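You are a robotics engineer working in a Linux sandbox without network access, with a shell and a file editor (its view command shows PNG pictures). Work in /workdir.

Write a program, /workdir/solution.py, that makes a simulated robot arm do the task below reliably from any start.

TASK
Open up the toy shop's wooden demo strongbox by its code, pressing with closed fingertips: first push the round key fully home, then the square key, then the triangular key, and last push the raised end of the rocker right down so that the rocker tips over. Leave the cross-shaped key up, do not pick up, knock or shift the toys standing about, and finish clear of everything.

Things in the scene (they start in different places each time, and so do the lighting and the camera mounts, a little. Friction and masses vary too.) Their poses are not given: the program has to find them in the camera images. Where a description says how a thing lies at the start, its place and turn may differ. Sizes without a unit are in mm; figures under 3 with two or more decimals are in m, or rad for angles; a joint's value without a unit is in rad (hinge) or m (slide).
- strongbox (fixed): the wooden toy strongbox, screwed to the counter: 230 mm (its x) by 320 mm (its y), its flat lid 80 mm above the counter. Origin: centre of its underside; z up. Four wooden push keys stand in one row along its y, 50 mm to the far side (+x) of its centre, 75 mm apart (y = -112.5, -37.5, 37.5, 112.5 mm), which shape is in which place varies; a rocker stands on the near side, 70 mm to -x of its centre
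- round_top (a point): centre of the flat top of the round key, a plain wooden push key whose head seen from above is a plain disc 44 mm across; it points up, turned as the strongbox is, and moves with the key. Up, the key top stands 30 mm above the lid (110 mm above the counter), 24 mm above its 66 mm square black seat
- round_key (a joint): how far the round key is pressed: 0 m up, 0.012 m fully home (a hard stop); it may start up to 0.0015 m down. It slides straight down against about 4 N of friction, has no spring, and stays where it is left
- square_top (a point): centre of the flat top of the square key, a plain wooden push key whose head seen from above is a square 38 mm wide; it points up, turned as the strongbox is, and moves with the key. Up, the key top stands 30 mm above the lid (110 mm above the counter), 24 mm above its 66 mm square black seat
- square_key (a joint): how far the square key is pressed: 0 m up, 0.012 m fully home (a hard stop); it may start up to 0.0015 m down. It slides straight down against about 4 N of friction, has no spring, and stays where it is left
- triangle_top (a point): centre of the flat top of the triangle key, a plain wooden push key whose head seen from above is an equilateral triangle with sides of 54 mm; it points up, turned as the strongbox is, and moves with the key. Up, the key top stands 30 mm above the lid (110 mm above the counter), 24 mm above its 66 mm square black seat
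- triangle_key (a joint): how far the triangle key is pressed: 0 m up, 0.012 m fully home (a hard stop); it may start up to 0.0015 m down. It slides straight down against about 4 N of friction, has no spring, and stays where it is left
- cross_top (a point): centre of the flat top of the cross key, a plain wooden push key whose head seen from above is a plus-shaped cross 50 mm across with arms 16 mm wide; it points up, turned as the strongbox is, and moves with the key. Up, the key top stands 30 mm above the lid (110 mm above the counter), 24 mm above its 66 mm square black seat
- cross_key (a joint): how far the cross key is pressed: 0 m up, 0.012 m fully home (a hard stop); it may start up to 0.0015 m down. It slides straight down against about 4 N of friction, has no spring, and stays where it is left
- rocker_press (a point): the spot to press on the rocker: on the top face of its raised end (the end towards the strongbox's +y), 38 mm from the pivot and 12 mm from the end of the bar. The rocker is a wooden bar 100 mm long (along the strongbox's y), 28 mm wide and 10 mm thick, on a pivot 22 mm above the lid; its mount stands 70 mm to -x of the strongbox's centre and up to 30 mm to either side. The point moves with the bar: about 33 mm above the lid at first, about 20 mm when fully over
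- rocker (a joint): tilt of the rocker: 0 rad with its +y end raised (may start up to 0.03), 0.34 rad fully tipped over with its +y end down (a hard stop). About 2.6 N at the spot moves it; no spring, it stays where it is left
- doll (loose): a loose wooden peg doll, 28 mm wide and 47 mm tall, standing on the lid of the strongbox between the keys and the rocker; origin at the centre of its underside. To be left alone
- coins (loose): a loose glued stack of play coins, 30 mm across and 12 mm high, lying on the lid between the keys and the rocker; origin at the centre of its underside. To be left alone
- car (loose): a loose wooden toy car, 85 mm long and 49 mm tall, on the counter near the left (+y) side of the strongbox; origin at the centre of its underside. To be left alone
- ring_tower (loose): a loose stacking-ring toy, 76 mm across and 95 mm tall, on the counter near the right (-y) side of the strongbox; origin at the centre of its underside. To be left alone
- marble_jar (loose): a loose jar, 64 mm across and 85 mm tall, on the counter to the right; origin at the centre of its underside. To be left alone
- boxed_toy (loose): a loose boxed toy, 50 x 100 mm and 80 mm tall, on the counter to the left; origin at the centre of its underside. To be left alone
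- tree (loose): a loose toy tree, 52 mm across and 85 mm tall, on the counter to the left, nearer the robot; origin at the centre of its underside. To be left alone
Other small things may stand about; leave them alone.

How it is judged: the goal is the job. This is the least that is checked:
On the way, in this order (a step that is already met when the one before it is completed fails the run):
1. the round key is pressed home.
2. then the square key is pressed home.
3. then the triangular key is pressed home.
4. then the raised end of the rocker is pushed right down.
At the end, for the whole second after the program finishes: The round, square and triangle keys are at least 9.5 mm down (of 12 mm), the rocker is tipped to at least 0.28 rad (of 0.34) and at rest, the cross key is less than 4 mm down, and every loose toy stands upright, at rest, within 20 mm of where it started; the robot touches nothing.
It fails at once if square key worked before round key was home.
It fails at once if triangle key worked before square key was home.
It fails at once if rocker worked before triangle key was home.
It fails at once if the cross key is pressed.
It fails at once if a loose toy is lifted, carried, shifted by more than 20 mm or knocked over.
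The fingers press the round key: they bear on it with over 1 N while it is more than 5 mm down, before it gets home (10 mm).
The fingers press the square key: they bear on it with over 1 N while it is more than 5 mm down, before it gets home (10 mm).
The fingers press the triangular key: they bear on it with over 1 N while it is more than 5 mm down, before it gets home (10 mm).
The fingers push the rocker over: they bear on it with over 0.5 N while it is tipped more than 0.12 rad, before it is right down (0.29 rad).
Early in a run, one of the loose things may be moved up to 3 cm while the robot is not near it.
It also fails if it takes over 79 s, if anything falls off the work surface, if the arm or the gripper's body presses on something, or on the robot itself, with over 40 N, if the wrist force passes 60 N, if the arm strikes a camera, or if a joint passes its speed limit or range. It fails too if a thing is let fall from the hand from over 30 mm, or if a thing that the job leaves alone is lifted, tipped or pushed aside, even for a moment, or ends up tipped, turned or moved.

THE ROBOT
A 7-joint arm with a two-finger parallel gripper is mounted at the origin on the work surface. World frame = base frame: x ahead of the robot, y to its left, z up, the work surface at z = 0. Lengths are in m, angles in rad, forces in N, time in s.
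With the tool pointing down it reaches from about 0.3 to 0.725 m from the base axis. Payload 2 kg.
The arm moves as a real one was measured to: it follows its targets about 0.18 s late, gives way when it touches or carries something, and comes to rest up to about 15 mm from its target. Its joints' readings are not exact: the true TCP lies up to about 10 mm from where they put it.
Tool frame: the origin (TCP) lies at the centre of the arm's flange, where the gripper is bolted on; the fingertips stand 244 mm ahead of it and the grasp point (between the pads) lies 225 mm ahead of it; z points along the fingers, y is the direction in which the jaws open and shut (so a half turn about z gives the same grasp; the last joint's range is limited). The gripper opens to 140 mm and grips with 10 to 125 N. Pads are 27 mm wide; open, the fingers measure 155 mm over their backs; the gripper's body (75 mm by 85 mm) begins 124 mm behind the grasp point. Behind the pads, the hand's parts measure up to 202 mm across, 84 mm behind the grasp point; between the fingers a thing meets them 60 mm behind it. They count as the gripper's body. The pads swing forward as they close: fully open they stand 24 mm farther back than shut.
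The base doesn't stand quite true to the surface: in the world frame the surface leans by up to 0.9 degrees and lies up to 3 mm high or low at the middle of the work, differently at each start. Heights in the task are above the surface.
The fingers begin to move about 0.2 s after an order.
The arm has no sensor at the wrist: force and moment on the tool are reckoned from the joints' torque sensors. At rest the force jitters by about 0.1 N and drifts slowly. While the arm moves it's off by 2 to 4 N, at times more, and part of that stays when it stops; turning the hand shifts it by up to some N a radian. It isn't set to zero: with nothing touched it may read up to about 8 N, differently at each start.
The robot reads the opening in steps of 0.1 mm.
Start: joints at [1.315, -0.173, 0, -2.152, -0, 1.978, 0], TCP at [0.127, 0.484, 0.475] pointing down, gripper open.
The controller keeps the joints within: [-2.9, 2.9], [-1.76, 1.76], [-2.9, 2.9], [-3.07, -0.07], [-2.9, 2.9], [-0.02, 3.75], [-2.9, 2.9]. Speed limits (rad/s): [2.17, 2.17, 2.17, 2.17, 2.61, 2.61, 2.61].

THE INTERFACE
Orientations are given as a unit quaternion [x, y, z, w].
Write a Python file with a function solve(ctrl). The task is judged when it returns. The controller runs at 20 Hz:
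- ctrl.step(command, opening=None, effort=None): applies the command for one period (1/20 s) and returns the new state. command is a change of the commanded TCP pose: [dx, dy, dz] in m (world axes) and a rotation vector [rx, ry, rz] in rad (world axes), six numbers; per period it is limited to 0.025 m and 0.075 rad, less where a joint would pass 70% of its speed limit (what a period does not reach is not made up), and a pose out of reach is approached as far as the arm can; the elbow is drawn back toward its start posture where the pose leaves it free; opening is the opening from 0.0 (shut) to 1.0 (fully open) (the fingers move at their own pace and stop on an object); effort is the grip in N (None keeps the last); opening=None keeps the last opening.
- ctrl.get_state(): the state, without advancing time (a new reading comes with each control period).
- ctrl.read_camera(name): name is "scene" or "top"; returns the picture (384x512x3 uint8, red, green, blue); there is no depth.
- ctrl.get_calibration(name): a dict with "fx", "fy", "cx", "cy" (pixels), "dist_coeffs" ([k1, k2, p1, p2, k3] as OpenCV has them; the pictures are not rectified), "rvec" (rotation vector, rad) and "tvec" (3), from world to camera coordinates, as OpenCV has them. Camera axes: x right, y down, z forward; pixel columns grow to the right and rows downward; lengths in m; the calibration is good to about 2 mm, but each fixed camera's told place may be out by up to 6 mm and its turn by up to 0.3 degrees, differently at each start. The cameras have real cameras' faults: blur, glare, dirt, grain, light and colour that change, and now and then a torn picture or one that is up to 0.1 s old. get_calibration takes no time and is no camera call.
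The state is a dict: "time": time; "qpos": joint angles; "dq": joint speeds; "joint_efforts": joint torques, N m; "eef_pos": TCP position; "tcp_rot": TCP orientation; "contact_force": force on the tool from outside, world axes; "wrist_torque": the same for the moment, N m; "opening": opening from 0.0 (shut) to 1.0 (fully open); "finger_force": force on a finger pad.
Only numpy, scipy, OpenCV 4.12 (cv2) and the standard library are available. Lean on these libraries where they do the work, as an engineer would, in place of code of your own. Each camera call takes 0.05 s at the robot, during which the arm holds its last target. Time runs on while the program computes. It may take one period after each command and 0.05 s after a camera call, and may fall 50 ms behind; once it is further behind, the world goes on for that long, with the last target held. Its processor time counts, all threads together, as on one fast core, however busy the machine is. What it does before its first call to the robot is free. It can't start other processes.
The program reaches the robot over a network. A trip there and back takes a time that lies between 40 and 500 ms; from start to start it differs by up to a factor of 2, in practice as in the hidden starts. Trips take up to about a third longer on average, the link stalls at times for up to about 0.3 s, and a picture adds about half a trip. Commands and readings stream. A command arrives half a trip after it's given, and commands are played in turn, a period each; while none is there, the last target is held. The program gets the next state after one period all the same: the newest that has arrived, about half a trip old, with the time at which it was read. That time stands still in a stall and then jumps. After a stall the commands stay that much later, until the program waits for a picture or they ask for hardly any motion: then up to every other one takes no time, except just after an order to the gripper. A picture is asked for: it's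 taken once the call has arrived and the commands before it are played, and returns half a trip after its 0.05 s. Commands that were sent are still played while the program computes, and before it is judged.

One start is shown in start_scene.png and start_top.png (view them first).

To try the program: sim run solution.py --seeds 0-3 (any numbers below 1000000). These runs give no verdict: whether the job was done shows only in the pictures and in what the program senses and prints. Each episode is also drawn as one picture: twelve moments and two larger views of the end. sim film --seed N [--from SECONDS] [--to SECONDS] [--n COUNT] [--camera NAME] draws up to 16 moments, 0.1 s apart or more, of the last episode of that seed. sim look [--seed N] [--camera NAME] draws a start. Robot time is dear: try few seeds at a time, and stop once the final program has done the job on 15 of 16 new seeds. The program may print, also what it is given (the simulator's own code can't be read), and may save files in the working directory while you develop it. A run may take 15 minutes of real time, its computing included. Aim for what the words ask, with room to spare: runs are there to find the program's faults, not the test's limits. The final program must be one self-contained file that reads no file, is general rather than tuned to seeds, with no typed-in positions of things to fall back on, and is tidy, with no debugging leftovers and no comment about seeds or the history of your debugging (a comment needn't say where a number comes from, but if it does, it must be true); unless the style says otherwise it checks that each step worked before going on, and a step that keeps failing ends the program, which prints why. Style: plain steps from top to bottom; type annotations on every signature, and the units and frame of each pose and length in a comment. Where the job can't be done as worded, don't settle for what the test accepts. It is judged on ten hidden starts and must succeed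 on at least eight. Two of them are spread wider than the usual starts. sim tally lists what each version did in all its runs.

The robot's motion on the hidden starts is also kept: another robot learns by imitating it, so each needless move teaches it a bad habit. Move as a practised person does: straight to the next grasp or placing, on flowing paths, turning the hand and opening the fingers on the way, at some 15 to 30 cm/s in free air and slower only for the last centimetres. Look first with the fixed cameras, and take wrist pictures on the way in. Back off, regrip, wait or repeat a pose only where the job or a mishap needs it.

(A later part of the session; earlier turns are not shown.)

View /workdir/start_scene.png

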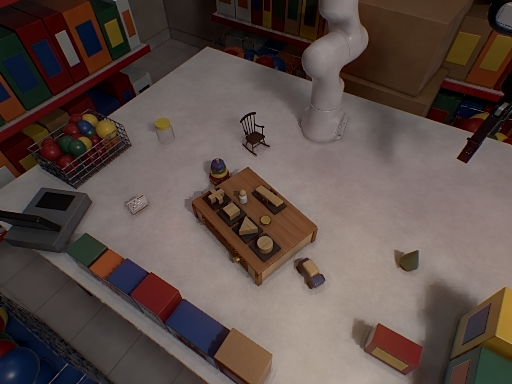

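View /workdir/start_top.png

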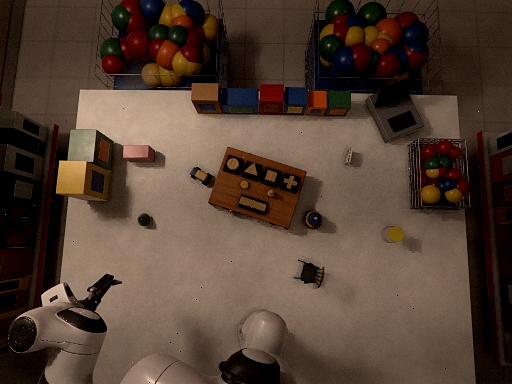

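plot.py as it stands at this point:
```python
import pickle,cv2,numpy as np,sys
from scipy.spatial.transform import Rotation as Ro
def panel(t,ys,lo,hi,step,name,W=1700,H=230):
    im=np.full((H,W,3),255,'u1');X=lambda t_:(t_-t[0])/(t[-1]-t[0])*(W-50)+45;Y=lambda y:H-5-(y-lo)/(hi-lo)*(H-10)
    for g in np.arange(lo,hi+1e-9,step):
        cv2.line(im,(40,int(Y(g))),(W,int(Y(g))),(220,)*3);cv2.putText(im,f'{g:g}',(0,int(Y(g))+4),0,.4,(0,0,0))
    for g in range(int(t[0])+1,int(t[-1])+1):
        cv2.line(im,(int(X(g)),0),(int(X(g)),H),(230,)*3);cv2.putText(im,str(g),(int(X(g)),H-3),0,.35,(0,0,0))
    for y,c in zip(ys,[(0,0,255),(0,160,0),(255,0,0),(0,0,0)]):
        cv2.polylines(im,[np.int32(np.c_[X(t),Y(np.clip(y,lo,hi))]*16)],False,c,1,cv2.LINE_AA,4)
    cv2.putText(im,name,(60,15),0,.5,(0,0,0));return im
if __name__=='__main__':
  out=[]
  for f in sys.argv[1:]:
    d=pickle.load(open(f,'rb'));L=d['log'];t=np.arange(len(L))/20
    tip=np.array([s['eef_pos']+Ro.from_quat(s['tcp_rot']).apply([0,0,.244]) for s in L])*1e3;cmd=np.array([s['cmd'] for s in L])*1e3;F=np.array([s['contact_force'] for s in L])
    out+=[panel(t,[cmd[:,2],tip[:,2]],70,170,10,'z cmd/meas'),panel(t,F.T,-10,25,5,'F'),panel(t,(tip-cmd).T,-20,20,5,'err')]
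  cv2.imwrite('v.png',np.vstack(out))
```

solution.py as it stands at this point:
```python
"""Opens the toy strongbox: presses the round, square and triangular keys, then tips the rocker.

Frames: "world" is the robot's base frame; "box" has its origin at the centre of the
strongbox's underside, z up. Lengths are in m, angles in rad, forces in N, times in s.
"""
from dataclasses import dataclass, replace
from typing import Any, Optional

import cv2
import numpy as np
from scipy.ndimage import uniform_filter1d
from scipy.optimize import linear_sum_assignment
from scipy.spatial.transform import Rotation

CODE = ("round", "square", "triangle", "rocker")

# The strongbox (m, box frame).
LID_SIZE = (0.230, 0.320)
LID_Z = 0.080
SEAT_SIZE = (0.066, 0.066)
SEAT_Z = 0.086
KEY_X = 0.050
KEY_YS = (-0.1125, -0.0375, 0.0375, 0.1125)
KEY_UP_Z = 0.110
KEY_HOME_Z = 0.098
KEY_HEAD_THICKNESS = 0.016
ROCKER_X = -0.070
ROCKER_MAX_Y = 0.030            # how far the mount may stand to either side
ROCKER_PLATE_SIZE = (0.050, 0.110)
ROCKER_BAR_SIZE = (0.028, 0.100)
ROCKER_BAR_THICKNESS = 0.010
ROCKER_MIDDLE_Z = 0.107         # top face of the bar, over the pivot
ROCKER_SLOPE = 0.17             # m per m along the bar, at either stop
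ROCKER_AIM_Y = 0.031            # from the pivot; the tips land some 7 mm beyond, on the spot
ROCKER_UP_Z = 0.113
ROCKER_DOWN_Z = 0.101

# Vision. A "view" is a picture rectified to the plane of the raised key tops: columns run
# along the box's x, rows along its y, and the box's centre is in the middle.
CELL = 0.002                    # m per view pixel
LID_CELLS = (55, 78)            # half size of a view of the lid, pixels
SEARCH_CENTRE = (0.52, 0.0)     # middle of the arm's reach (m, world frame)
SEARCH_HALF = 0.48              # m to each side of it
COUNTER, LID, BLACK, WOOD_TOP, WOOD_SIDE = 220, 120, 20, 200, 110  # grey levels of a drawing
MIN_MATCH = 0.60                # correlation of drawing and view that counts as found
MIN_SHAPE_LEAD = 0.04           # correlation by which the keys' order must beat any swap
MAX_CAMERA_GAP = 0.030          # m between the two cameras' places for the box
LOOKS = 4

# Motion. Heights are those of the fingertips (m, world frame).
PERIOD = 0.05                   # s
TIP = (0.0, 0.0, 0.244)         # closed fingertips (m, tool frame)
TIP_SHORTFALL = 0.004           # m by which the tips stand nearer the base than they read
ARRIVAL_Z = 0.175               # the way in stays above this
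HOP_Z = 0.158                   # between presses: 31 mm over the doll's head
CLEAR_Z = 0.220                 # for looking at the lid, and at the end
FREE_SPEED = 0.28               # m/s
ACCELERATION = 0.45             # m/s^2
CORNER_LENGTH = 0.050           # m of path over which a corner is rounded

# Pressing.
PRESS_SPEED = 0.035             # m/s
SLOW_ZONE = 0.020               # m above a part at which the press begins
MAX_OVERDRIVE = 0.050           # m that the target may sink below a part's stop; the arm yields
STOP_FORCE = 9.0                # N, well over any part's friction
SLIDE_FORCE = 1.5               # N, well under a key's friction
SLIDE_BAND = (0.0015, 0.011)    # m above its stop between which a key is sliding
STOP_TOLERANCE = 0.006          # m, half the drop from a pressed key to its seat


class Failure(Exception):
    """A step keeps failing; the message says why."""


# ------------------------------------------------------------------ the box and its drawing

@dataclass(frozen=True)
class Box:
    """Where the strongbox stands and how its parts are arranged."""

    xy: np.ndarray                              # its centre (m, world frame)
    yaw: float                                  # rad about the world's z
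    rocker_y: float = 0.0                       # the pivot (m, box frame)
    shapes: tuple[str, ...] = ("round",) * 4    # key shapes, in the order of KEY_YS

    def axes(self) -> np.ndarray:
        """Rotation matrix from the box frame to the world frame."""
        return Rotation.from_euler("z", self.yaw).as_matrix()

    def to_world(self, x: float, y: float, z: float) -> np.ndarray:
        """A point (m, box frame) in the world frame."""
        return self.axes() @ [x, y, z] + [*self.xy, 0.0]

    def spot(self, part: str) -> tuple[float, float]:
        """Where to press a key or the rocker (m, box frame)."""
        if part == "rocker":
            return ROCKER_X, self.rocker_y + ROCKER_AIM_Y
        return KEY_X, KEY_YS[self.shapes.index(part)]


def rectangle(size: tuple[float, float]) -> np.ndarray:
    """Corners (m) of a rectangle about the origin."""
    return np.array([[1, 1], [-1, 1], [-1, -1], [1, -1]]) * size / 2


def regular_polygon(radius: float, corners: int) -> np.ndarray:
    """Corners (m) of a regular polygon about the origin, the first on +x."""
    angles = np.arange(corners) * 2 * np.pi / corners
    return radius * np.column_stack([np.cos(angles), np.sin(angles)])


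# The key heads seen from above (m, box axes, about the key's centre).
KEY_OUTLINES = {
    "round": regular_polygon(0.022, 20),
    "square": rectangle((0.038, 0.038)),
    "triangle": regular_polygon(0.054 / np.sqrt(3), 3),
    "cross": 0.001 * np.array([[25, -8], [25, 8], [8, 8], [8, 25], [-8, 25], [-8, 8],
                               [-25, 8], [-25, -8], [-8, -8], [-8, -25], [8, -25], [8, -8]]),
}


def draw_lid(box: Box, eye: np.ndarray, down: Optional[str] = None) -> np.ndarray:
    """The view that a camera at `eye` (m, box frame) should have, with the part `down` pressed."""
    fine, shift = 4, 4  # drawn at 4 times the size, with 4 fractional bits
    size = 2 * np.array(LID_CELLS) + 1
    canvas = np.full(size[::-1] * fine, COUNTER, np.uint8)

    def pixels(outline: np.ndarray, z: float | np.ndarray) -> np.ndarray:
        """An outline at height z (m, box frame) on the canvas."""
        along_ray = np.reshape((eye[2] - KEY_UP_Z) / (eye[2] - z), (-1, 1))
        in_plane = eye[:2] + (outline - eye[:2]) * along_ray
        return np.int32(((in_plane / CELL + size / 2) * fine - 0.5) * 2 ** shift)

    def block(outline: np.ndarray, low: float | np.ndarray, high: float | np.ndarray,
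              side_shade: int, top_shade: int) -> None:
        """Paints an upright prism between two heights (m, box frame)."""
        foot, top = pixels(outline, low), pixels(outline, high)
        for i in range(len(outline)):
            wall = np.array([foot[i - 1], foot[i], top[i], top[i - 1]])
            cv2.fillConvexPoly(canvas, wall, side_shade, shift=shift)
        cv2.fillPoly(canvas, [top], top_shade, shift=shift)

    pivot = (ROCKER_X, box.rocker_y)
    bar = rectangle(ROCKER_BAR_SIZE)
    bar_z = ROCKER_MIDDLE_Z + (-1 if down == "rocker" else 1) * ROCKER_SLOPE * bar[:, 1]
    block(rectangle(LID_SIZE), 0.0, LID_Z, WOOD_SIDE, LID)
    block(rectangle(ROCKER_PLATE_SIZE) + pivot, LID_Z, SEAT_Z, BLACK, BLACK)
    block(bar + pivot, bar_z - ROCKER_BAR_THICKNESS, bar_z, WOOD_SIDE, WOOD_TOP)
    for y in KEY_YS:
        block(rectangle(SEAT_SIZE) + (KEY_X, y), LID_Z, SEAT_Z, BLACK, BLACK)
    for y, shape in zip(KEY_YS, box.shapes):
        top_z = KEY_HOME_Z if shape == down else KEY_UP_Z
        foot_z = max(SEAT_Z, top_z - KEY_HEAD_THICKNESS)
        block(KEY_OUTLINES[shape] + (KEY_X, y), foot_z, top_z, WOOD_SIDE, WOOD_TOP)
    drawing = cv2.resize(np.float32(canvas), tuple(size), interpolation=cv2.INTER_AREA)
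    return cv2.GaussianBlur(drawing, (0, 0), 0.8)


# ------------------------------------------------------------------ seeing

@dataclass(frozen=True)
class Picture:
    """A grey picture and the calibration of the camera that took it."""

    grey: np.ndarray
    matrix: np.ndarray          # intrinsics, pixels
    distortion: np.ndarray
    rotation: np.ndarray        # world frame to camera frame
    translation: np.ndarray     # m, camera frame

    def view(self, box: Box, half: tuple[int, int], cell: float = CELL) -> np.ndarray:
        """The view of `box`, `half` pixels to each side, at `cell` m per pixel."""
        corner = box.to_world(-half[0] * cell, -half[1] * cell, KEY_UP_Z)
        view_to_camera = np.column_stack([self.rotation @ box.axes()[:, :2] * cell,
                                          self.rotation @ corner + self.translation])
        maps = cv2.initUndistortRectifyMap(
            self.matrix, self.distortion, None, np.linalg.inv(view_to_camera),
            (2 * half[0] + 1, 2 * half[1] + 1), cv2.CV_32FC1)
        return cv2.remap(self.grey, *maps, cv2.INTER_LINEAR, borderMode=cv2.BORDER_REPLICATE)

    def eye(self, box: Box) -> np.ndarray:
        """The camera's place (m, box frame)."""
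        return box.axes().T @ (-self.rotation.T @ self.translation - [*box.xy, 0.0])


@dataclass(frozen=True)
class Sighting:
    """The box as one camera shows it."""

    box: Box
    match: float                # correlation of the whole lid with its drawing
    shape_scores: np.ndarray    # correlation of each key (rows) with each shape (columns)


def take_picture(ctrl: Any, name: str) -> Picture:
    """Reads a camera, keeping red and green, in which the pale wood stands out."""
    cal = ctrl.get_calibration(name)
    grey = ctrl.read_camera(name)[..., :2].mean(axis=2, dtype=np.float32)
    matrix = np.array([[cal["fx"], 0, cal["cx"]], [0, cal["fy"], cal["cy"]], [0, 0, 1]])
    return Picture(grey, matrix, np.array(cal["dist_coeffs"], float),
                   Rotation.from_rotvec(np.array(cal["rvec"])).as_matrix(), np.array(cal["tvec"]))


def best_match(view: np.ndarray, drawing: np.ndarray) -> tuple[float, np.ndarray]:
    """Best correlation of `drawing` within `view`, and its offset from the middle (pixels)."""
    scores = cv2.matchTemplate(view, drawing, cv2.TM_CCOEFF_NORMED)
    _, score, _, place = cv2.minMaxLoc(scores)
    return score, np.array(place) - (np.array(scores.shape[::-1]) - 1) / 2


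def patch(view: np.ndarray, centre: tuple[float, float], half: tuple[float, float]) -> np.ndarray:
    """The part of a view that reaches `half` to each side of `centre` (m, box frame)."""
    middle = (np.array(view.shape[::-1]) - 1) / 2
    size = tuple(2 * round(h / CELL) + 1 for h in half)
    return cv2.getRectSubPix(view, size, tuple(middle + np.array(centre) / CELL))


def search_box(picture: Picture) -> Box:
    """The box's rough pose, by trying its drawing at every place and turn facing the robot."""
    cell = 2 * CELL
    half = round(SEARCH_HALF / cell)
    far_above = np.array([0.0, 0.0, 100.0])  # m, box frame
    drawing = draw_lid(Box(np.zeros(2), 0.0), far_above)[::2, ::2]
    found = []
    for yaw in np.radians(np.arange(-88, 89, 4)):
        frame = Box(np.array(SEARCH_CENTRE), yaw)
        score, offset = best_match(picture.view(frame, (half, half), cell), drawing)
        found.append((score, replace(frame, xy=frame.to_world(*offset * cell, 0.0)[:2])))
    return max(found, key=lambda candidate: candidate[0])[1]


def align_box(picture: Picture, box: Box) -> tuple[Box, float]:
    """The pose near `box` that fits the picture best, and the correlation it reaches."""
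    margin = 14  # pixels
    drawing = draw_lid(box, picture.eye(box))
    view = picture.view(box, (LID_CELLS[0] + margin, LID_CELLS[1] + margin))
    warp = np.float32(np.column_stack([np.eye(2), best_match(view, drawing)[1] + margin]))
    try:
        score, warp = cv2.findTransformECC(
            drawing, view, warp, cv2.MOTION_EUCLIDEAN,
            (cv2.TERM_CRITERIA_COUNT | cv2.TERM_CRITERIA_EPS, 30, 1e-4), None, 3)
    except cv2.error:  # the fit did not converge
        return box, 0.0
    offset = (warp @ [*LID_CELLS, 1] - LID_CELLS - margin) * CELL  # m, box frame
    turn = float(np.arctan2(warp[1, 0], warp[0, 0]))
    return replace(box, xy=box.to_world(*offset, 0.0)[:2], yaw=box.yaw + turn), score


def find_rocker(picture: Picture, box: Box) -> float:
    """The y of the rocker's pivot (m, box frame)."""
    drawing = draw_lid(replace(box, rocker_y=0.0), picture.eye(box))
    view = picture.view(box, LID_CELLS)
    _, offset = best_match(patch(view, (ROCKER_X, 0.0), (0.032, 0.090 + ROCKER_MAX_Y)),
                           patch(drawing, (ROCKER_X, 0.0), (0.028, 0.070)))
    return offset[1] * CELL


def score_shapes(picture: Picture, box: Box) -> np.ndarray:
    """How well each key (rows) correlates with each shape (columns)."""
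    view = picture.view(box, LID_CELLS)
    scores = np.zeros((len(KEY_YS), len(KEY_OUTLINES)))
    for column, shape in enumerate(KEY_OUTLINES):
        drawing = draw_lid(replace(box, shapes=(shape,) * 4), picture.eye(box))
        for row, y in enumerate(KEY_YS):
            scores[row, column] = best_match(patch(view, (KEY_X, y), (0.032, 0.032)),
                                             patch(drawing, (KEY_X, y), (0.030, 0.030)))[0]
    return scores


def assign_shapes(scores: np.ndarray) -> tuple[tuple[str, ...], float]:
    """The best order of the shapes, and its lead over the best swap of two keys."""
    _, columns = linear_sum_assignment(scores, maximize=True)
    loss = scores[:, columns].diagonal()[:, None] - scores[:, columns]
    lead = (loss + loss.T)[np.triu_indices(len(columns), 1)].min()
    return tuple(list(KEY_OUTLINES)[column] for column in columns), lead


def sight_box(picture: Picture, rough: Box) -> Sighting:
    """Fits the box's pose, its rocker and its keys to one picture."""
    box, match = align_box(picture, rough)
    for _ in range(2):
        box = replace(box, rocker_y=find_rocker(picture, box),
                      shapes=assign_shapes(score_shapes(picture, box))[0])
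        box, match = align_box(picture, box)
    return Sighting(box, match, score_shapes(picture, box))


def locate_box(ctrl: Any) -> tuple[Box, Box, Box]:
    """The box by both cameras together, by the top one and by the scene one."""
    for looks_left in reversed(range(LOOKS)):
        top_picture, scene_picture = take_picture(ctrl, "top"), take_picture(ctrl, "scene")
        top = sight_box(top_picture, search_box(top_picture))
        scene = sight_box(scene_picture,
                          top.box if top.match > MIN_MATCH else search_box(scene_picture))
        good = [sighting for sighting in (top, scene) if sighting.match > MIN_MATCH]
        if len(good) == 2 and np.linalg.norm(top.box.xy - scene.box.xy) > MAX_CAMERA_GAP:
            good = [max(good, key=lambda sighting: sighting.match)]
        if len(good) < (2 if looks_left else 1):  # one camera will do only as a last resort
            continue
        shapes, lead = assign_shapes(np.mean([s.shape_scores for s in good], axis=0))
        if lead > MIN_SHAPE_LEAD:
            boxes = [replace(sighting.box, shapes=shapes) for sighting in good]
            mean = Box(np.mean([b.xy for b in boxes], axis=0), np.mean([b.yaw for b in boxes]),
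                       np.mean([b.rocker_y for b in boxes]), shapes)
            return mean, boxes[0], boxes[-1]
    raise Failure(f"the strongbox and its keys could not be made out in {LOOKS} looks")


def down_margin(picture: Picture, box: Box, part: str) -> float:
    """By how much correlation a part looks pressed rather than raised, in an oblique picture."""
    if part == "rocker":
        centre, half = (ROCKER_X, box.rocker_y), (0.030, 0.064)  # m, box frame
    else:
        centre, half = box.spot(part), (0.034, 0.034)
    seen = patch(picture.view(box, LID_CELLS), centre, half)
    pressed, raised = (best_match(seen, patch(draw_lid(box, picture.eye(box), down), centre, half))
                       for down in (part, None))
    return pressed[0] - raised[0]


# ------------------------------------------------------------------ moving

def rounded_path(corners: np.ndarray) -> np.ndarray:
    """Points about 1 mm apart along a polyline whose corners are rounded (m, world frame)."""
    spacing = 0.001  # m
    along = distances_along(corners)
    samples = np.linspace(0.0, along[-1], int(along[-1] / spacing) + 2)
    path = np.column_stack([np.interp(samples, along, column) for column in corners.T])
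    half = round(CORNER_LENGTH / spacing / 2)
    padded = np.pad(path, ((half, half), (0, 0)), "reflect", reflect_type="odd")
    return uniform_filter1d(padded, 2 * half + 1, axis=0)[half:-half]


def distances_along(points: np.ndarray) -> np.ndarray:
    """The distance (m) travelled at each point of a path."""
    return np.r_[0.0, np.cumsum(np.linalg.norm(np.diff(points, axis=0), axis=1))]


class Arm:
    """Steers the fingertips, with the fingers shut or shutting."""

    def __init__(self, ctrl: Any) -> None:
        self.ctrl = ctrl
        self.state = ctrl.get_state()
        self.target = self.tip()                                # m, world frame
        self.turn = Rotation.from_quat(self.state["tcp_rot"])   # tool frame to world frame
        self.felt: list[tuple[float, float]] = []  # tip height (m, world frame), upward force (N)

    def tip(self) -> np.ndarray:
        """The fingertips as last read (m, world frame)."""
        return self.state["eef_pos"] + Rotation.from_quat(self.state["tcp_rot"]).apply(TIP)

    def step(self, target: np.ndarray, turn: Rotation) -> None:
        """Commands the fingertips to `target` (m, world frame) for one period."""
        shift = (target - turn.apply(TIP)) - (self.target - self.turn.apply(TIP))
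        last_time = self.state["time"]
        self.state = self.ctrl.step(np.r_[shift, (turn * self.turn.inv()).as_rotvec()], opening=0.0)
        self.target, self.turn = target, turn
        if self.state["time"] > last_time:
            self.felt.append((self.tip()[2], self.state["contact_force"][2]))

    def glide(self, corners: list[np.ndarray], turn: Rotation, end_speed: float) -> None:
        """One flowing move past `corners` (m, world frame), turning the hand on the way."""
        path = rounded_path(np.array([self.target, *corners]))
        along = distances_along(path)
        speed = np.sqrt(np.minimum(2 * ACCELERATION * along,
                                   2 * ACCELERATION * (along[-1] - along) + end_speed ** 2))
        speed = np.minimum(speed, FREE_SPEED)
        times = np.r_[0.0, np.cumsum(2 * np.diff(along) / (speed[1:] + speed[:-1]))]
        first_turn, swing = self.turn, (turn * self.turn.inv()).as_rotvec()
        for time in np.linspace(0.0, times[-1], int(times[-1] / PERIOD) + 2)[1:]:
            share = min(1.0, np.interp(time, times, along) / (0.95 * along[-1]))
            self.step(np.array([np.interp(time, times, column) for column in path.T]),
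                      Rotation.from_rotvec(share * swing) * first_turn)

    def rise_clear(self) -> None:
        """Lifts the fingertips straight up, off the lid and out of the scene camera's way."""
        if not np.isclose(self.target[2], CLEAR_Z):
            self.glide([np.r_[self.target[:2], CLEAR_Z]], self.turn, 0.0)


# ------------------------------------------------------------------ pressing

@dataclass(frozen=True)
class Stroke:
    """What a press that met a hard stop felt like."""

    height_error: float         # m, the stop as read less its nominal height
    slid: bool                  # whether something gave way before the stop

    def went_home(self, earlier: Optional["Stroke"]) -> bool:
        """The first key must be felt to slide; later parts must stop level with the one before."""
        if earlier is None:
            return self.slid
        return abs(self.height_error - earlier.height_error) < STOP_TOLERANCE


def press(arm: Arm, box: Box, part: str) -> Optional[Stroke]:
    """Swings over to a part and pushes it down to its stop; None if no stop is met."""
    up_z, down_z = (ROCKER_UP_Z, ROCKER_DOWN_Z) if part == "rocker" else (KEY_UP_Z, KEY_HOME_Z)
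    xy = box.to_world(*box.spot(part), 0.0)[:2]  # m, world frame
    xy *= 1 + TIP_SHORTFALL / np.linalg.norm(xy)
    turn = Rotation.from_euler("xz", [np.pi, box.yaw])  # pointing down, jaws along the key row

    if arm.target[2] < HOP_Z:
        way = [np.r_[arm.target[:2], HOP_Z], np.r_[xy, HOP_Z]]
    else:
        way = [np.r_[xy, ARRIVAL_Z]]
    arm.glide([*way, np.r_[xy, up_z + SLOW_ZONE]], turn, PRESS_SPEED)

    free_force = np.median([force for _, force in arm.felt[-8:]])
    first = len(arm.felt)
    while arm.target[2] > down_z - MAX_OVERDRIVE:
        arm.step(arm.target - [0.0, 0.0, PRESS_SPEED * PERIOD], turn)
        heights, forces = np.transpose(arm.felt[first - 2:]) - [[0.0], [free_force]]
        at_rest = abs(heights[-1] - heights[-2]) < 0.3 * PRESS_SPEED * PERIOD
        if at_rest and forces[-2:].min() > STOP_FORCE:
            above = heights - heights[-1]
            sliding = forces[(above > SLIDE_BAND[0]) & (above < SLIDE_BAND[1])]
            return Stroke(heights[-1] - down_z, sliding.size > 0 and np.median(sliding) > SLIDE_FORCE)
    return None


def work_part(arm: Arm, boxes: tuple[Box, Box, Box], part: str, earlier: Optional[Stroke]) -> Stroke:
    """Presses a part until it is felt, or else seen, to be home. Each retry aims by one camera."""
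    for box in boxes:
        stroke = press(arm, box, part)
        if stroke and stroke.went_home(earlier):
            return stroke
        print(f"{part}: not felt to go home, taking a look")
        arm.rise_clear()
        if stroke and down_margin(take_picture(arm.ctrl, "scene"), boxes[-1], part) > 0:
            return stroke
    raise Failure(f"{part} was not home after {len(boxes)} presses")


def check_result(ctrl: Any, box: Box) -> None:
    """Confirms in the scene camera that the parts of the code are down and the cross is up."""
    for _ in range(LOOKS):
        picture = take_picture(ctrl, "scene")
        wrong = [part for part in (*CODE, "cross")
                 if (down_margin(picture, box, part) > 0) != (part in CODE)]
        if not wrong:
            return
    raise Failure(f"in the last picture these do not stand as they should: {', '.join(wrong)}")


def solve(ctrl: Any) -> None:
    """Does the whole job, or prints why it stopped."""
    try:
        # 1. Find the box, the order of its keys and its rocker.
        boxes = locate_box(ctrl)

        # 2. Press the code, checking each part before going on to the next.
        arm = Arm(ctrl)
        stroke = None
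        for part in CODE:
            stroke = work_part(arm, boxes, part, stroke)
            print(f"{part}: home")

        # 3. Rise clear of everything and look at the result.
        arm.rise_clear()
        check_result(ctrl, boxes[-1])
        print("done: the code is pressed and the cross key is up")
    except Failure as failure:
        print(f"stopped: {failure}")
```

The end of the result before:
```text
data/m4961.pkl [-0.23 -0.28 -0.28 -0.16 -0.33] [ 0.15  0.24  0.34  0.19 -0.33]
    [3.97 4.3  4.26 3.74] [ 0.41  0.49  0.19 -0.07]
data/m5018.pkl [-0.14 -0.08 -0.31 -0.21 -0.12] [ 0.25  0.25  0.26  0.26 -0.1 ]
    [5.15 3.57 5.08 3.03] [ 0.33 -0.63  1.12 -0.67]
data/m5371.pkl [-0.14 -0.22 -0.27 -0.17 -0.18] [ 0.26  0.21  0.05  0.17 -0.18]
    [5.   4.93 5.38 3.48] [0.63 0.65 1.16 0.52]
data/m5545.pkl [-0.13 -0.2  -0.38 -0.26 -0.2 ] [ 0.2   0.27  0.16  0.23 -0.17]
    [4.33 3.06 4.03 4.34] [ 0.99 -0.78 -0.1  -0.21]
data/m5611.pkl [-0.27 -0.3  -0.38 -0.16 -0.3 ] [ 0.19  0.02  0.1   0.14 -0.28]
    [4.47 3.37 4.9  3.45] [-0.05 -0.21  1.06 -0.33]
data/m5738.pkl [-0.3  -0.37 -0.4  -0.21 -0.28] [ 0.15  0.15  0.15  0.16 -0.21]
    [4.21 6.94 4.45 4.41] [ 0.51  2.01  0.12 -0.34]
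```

```bash
cd /workdir; python3 - <<'E'
s=open('solution.py').read()
a=s.index("def press(");b=s.index("def work_part")
s=s[:a]+'''def hand_turn(box: Box) -> Rotation:
    """The hand's turn (world frame): pointing down, jaws along the key row, leaning to far keys."""
    farthest = max((box.to_world(*box.spot(part), 0.0) for part in CODE), key=np.linalg.norm)
    reach = np.linalg.norm(farthest)  # m from the base axis
    lean = np.clip((reach - UPRIGHT_REACH) / WRIST_TO_TIP, 0.0, MAX_LEAN)
    outward = Rotation.from_rotvec(lean * np.cross(farthest / reach, [0.0, 0.0, 1.0]))
    return outward * Rotation.from_euler("xz", [np.pi, box.yaw])


def feel_stop(felt: list[tuple[float, float]], up_z: float, down_z: float) -> Optional[Stroke]:
    """The stroke, if the readings end on a hard stop. Heights in m, world frame."""
    heights, forces = np.reshape(felt, (-1, 2)).T
    in_air = np.flatnonzero(heights > up_z + SLOW_ZONE)
    if in_air.size == 0:  # readings come late: these are still from the press before
        return None
    forces = forces[in_air[-1]:] - np.median(forces[in_air[-10:]])
    above = heights[in_air[-1]:] - heights[-1]
    if len(above) < 3 or abs(above[-2]) > REST_STEP or forces[-2:].min() < STOP_FORCE:
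        return None
    sliding = forces[(above > SLIDE_BAND[0]) & (above < SLIDE_BAND[1])]
    return Stroke(heights[-1] - down_z, sliding.size > 0 and np.median(sliding) > SLIDE_FORCE)


def press(arm: Arm, box: Box, part: str) -> Optional[Stroke]:
    """Swings over to a part and pushes it down to its stop; None if no stop is met."""
    up_z, down_z = (ROCKER_UP_Z, ROCKER_DOWN_Z) if part == "rocker" else (KEY_UP_Z, KEY_HOME_Z)
    xy = box.to_world(*box.spot(part), 0.0)[:2]  # m, world frame
    xy *= 1 + TIP_SHORTFALL / np.linalg.norm(xy)

    if arm.target[2] < HOP_Z:
        way = [np.r_[arm.target[:2], HOP_Z], np.r_[xy, HOP_Z]]
    else:
        way = [np.r_[xy, ARRIVAL_Z]]
    arm.felt.clear()
    arm.glide([*way, np.r_[xy, up_z + SLOW_ZONE]], hand_turn(box), PRESS_SPEED)

    for _ in range(round(PRESS_TIME / PERIOD)):
        z = max(arm.target[2] - PRESS_SPEED * PERIOD, down_z - MAX_OVERDRIVE)
        arm.step(np.r_[xy, z], arm.turn)
        stroke = feel_stop(arm.felt, up_z, down_z)
        if stroke:
            return stroke
    return None


'''+s[b:]
s=s.replace("STOP_FORCE = 9.0                # N, well over any part's friction\n","PRESS_TIME = 3.5                # s after which a press is given up\nSTOP_FORCE = 10.0               # N, well over any part's friction\nREST_STEP = 0.0005              # m between two readings that counts as standing still\n")
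s=s.replace("ARRIVAL_Z =","""WRIST_TO_TIP = 0.351            # m
UPRIGHT_REACH = 0.700           # m from the base axis, beyond which the hand leans outward
MAX_LEAN = 0.25                 # rad
ARRIVAL_Z =""",1)
open('solution.py','w').write(s)
E
cat > t5.py <<'E'
import pickle,glob
import solution as S
from solution import *
np.set_printoptions(precision=2,suppress=True,linewidth=200)
def dm(picture,box,part,f):
    centre,half=((ROCKER_X, box.rocker_y), (0.030, 0.064)) if part=='rocker' else (box.spot(part),(.034,.034))
    seen=patch(f(picture.view(box,LID_CELLS)),centre,half)
    a,b=(best_match(seen,patch(f(draw_lid(box,picture.eye(box),d)),centre,half))[0] for d in(part,None));return a-b
G=lambda v,s:cv2.GaussianBlur(v,(0,0),s)
for n,f in dict(plain=lambda v:v,hp=lambda v:G(v,.8)-G(v,3),log=lambda v:np.log(v+10),loghp=lambda v:(lambda l:G(l,.8)-G(l,3))(np.log(v+10))).items():
    o=[]
    for g in sorted(glob.glob('data/m*')):
        d=pickle.load(open(g,'rb'));b=Box(**d['b'])
        o+=[-dm(Picture(**d['q']),b,k,f) for k in (*CODE,'cross')]+[dm(Picture(**d['pics'][-1]),b,k,f)*(1 if k in CODE else -1) for k in (*CODE,'cross')]
    print(n,np.sort(o)[:8],np.mean(o),np.std(o))
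print(hand_turn(Box(np.array([.7,.1]),0.,0.,('round','square','triangle','cross'))).apply([0,0,1]))
E
python3 t5.py
```

```text
plain [0.02 0.05 0.08 0.1  0.1  0.12 0.13 0.14] 0.21780849049488704 0.08185332546309199
hp [0.12 0.18 0.2  0.2  0.22 0.24 0.26 0.26] 0.38989171348512175 0.1124817249921956
log [-0.05  0.04  0.05  0.05  0.05  0.06  0.07  0.07] 0.17420556644598642 0.08154191406530314
loghp [0.08 0.11 0.11 0.11 0.13 0.13 0.14 0.15] 0.2535974693795045 0.09619849658037016
[ 0.17  0.03 -0.98]
```

```bash
cd /workdir; python3 - <<'E'
s=open('solution.py').read()
a=s.index("    seen = patch(picture.view(box, LID_CELLS), centre, half)");b=s.index("# ------------------------------------------------------------------ moving")
s=s[:a]+'''
    def edges(view: np.ndarray) -> np.ndarray:
        """The part's patch, band-passed against grain and the arm's shadow."""
        band = cv2.GaussianBlur(view, (0, 0), 0.8) - cv2.GaussianBlur(view, (0, 0), 3.0)
        return patch(band, centre, half)

    seen = edges(picture.view(box, LID_CELLS))
    pressed, _ = best_match(seen, edges(draw_lid(box, picture.eye(box), part)))
    raised, _ = best_match(seen, edges(draw_lid(box, picture.eye(box))))
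    return pressed - raised


'''+s[b:]
open('solution.py','w').write(s)
E
cat > wrap.py <<'E'

import pickle
_solve,_step,_press,_dm=solve,Arm.step,press,down_margin
LOG=[]
def _s(self,t,r): _step(self,t,r);LOG.append(dict(self.state,cmd=t.copy()))
Arm.step=_s
def press(arm,box,part):
    r=_press(arm,box,part);print('  ',r,(box.axes().T@(arm.tip()-arm.target)*1e3).round(1),'r',np.linalg.norm(arm.target[:2]).round(3));return r
def down_margin(p,b,k):
    r=_dm(p,b,k);print('   margin',k,round(r,2));return r
def solve(ctrl):
    _solve(ctrl);pickle.dump(dict(log=LOG),open(f'/workdir/data/w{int(LOG[-1]["cmd"][0]*1e4)}.pkl','wb'))
E
cat solution.py wrap.py > dev.py; for s in 32 23 18; do sim run dev.py --seeds $s; done; ls -tr data/w*; python3 plot.py $(ls -tr data/w*|head -2)
```

View /workdir/v.png

```text
seed 32: ran (18.24 s, 0.31 s of it while the program computed)
  peaks (forces smoothed over 0.04 s; joint_speed as a share of its limit): {'wrist_N': 23.61, 'joint_speed': 0.48}
  printed:
       Stroke(height_error=np.float64(0.006116476949026978), slid=np.True_) [-0.6 -3.  31.9] r 0.608
    round: home
       Stroke(height_error=np.float64(0.007033733979242035), slid=np.True_) [-6.8  1.  32.8] r 0.673
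    square: home
       Stroke(height_error=np.float64(0.007371635430208329), slid=np.True_) [-8.   0.6 41.9] r 0.716
    triangle: home
       Stroke(height_error=np.float64(0.00597039462300758), slid=np.True_) [ 1.3  2.9 35.2] r 0.569
    rocker: home
       margin round 0.39
       margin square 0.35
       margin triangle 0.31
       margin rocker 0.35
       margin cross -0.5
    done: the code is pressed and the cross key is up
seed 32 drawn, picture: /workdir/pics/film_11_32.png
1 run
seed 23: ran (19.02 s, 0.26 s of it while the program computed)
  peaks (forces smoothed over 0.04 s; joint_speed as a share of its limit): {'wrist_N': 29.66, 'joint_speed': 0.37}
  printed:
       Stroke(height_error=np.float64(0.0056470134398863), slid=np.True_) [ 2.6 -4.2 34.9] r 0.575
    round: home
       Stroke(height_error=np.float64(0.005962713121191038), slid=np.True_) [-0.2  3.5 38.7] r 0.544
    square: home
       Stroke(height_error=np.float64(0.005443803638819272), slid=np.True_) [-5.6  0.9 43.4] r 0.614
    triangle: home
       Stroke(height_error=np.float64(0.005487940516750084), slid=np.True_) [ 1.8  1.2 41.7] r 0.481
    rocker: home
       margin round 0.41
       margin square 0.57
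       margin triangle 0.34
       margin rocker 0.36
       margin cross -0.53
    done: the code is pressed and the cross key is up
seed 23 drawn, picture: /workdir/pics/film_12_23.png
1 run
seed 18: ran (21.8 s, 0.41 s of it while the program computed)
  peaks (forces smoothed over 0.04 s; joint_speed as a share of its limit): {'wrist_N': 29.31, 'joint_speed': 0.38}
  printed:
       Stroke(height_error=np.float64(0.007534588802598552), slid=np.True_) [-1.1 -2.9 42. ] r 0.616
    round: home
       Stroke(height_error=np.float64(0.007214224110447975), slid=np.True_) [ 1.5  2.5 41.7] r 0.605
    square: home
       Stroke(height_error=np.float64(0.007907928862297853), slid=np.True_) [-4.6  1.9 42.4] r 0.635
    triangle: home
       Stroke(height_error=np.float64(0.005197554065480309), slid=np.True_) [ 1.3  3.5 41.4] r 0.491
    rocker: home
       margin round 0.18
       margin square 0.54
       margin triangle -0.35
       margin rocker 0.19
       margin cross -0.46
       margin round 0.17
       margin square 0.54
       margin triangle -0.35
       margin rocker 0.19
       margin cross -0.45
       margin round 0.17
       margin square 0.55
       margin triangle -0.34
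       margin rocker 0.18
       margin cross -0.46
       margin round 0.18
       margin square 0.55
       margin triangle -0.35
       margin rocker 0.18
       margin cross -0.46
    stopped: in the last picture these do not stand as they should: triangle
seed 18 drawn, picture: /workdir/pics/film_13_18.png
1 run
data/w5434.pkl
data/w4346.pkl
data/w4807.pkl
```

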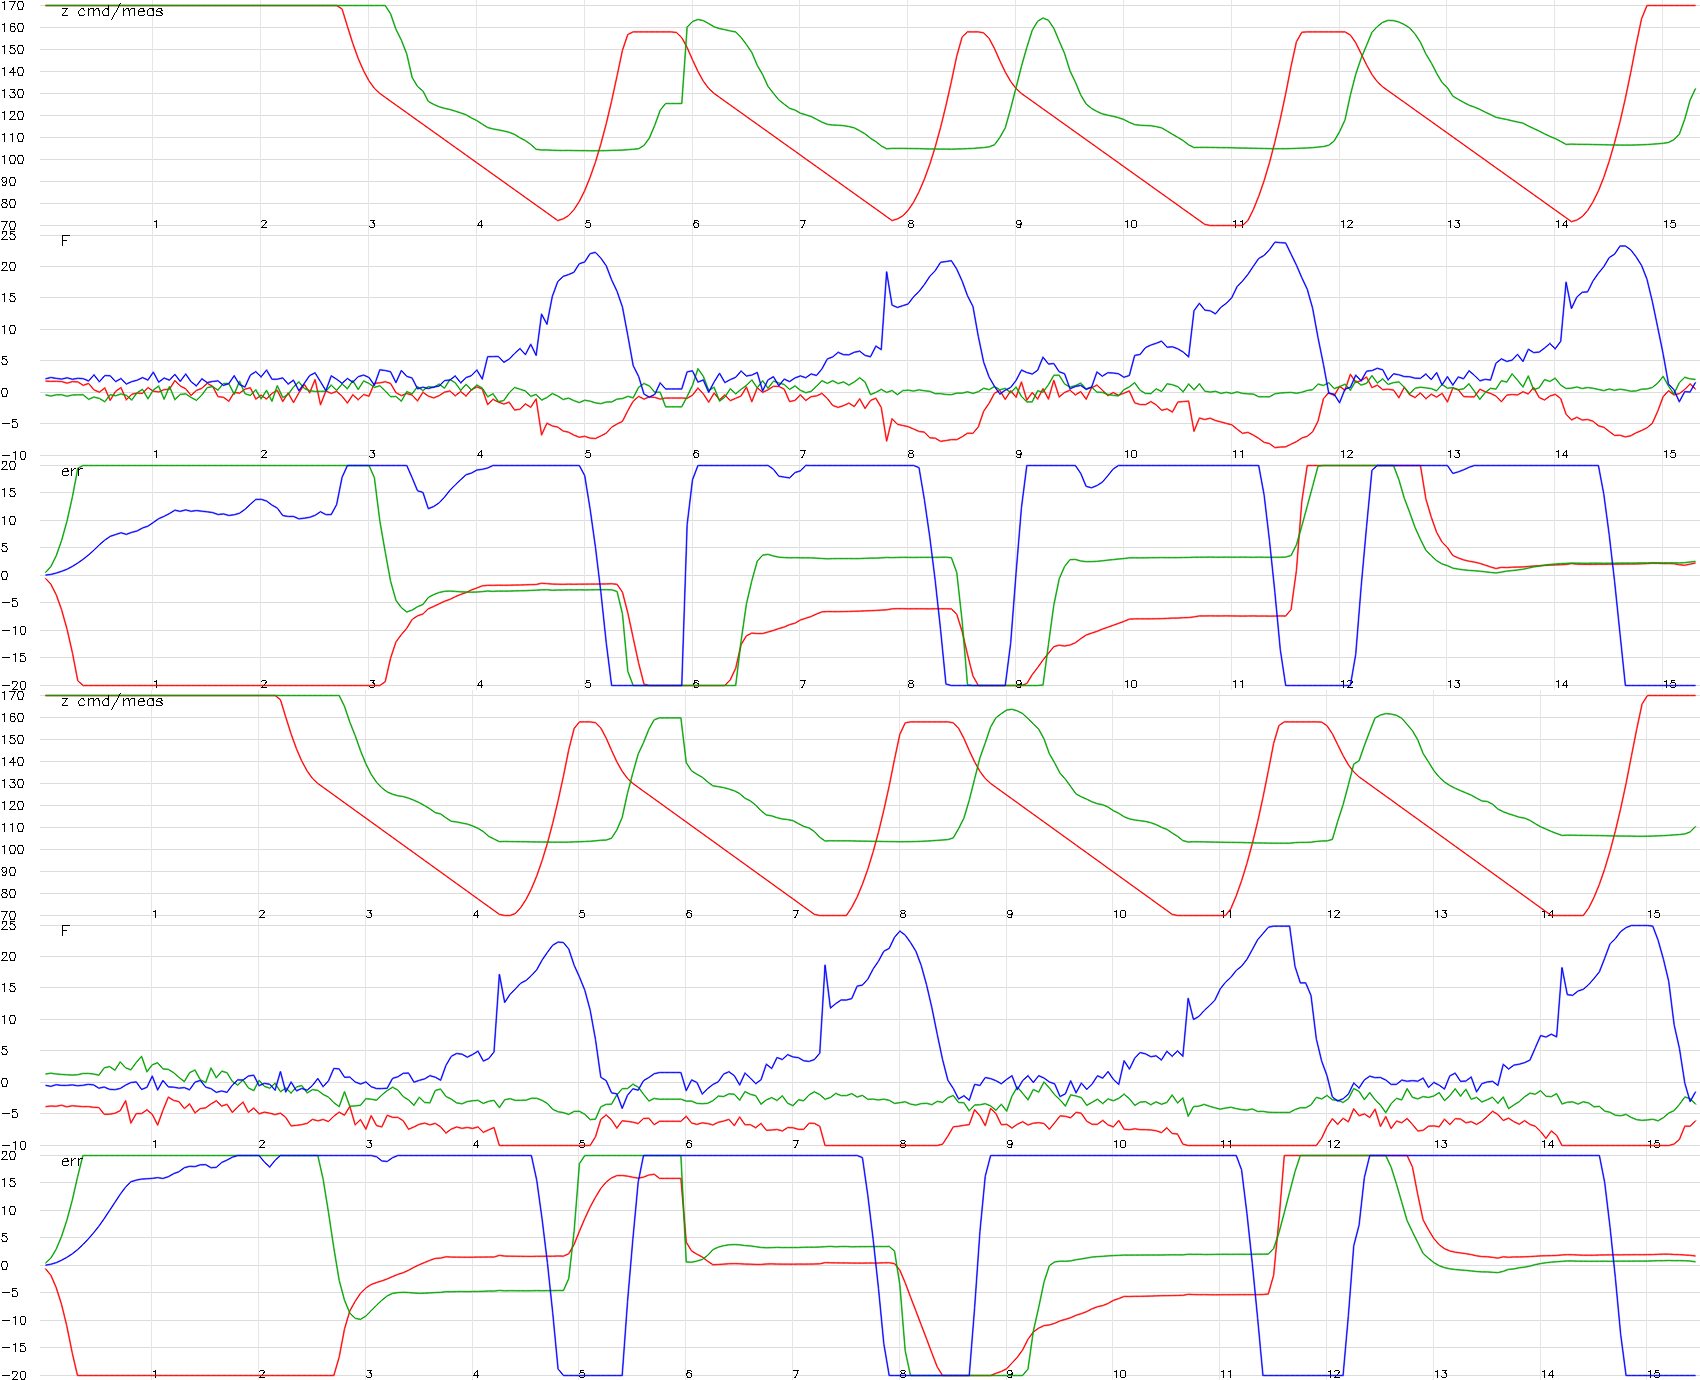

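View /workdir/pics/film_13_18.png

```bash
cd /workdir; sim look --seed 18 --camera scene; python3 -c "
import cv2,numpy as np,glob,os
f=max(glob.glob('pics/look*'),key=os.path.getmtime)
a=cv2.resize(cv2.imread(f),(600,450),interpolation=cv2.INTER_CUBIC);b=cv2.imread('pics/film_13_18.png')[-450:,600:]
cv2.imwrite('w.png',np.hstack([cv2.resize(x[190:350,220:390],None,fx=5,fy=5,interpolation=cv2.INTER_CUBIC) for x in(a,b)]))"
```

View /workdir/w.png

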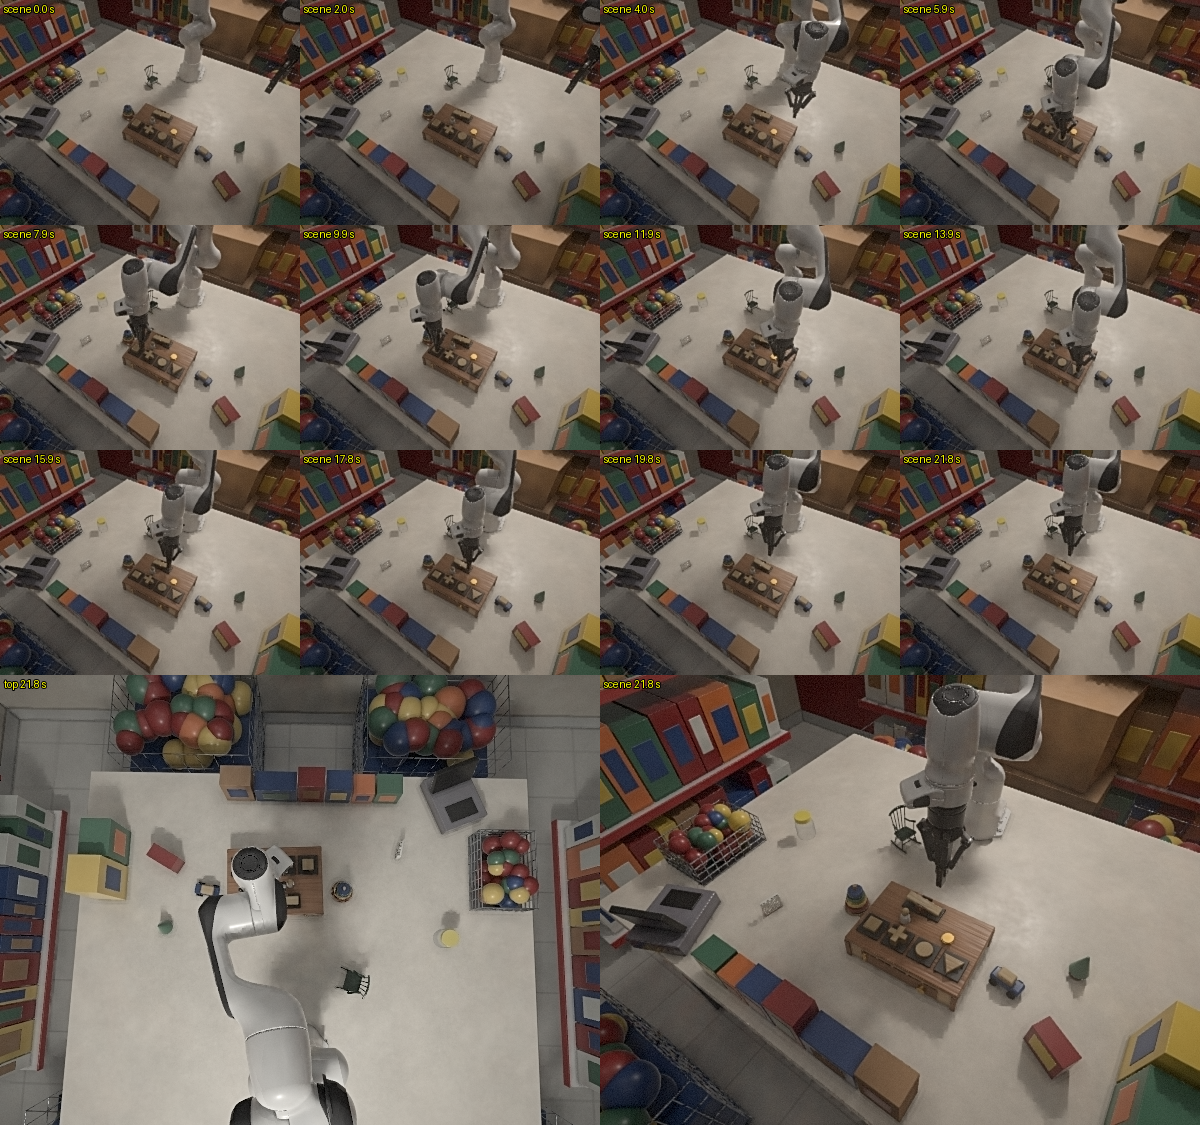

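```text
picture: /workdir/pics/look_26.png
```

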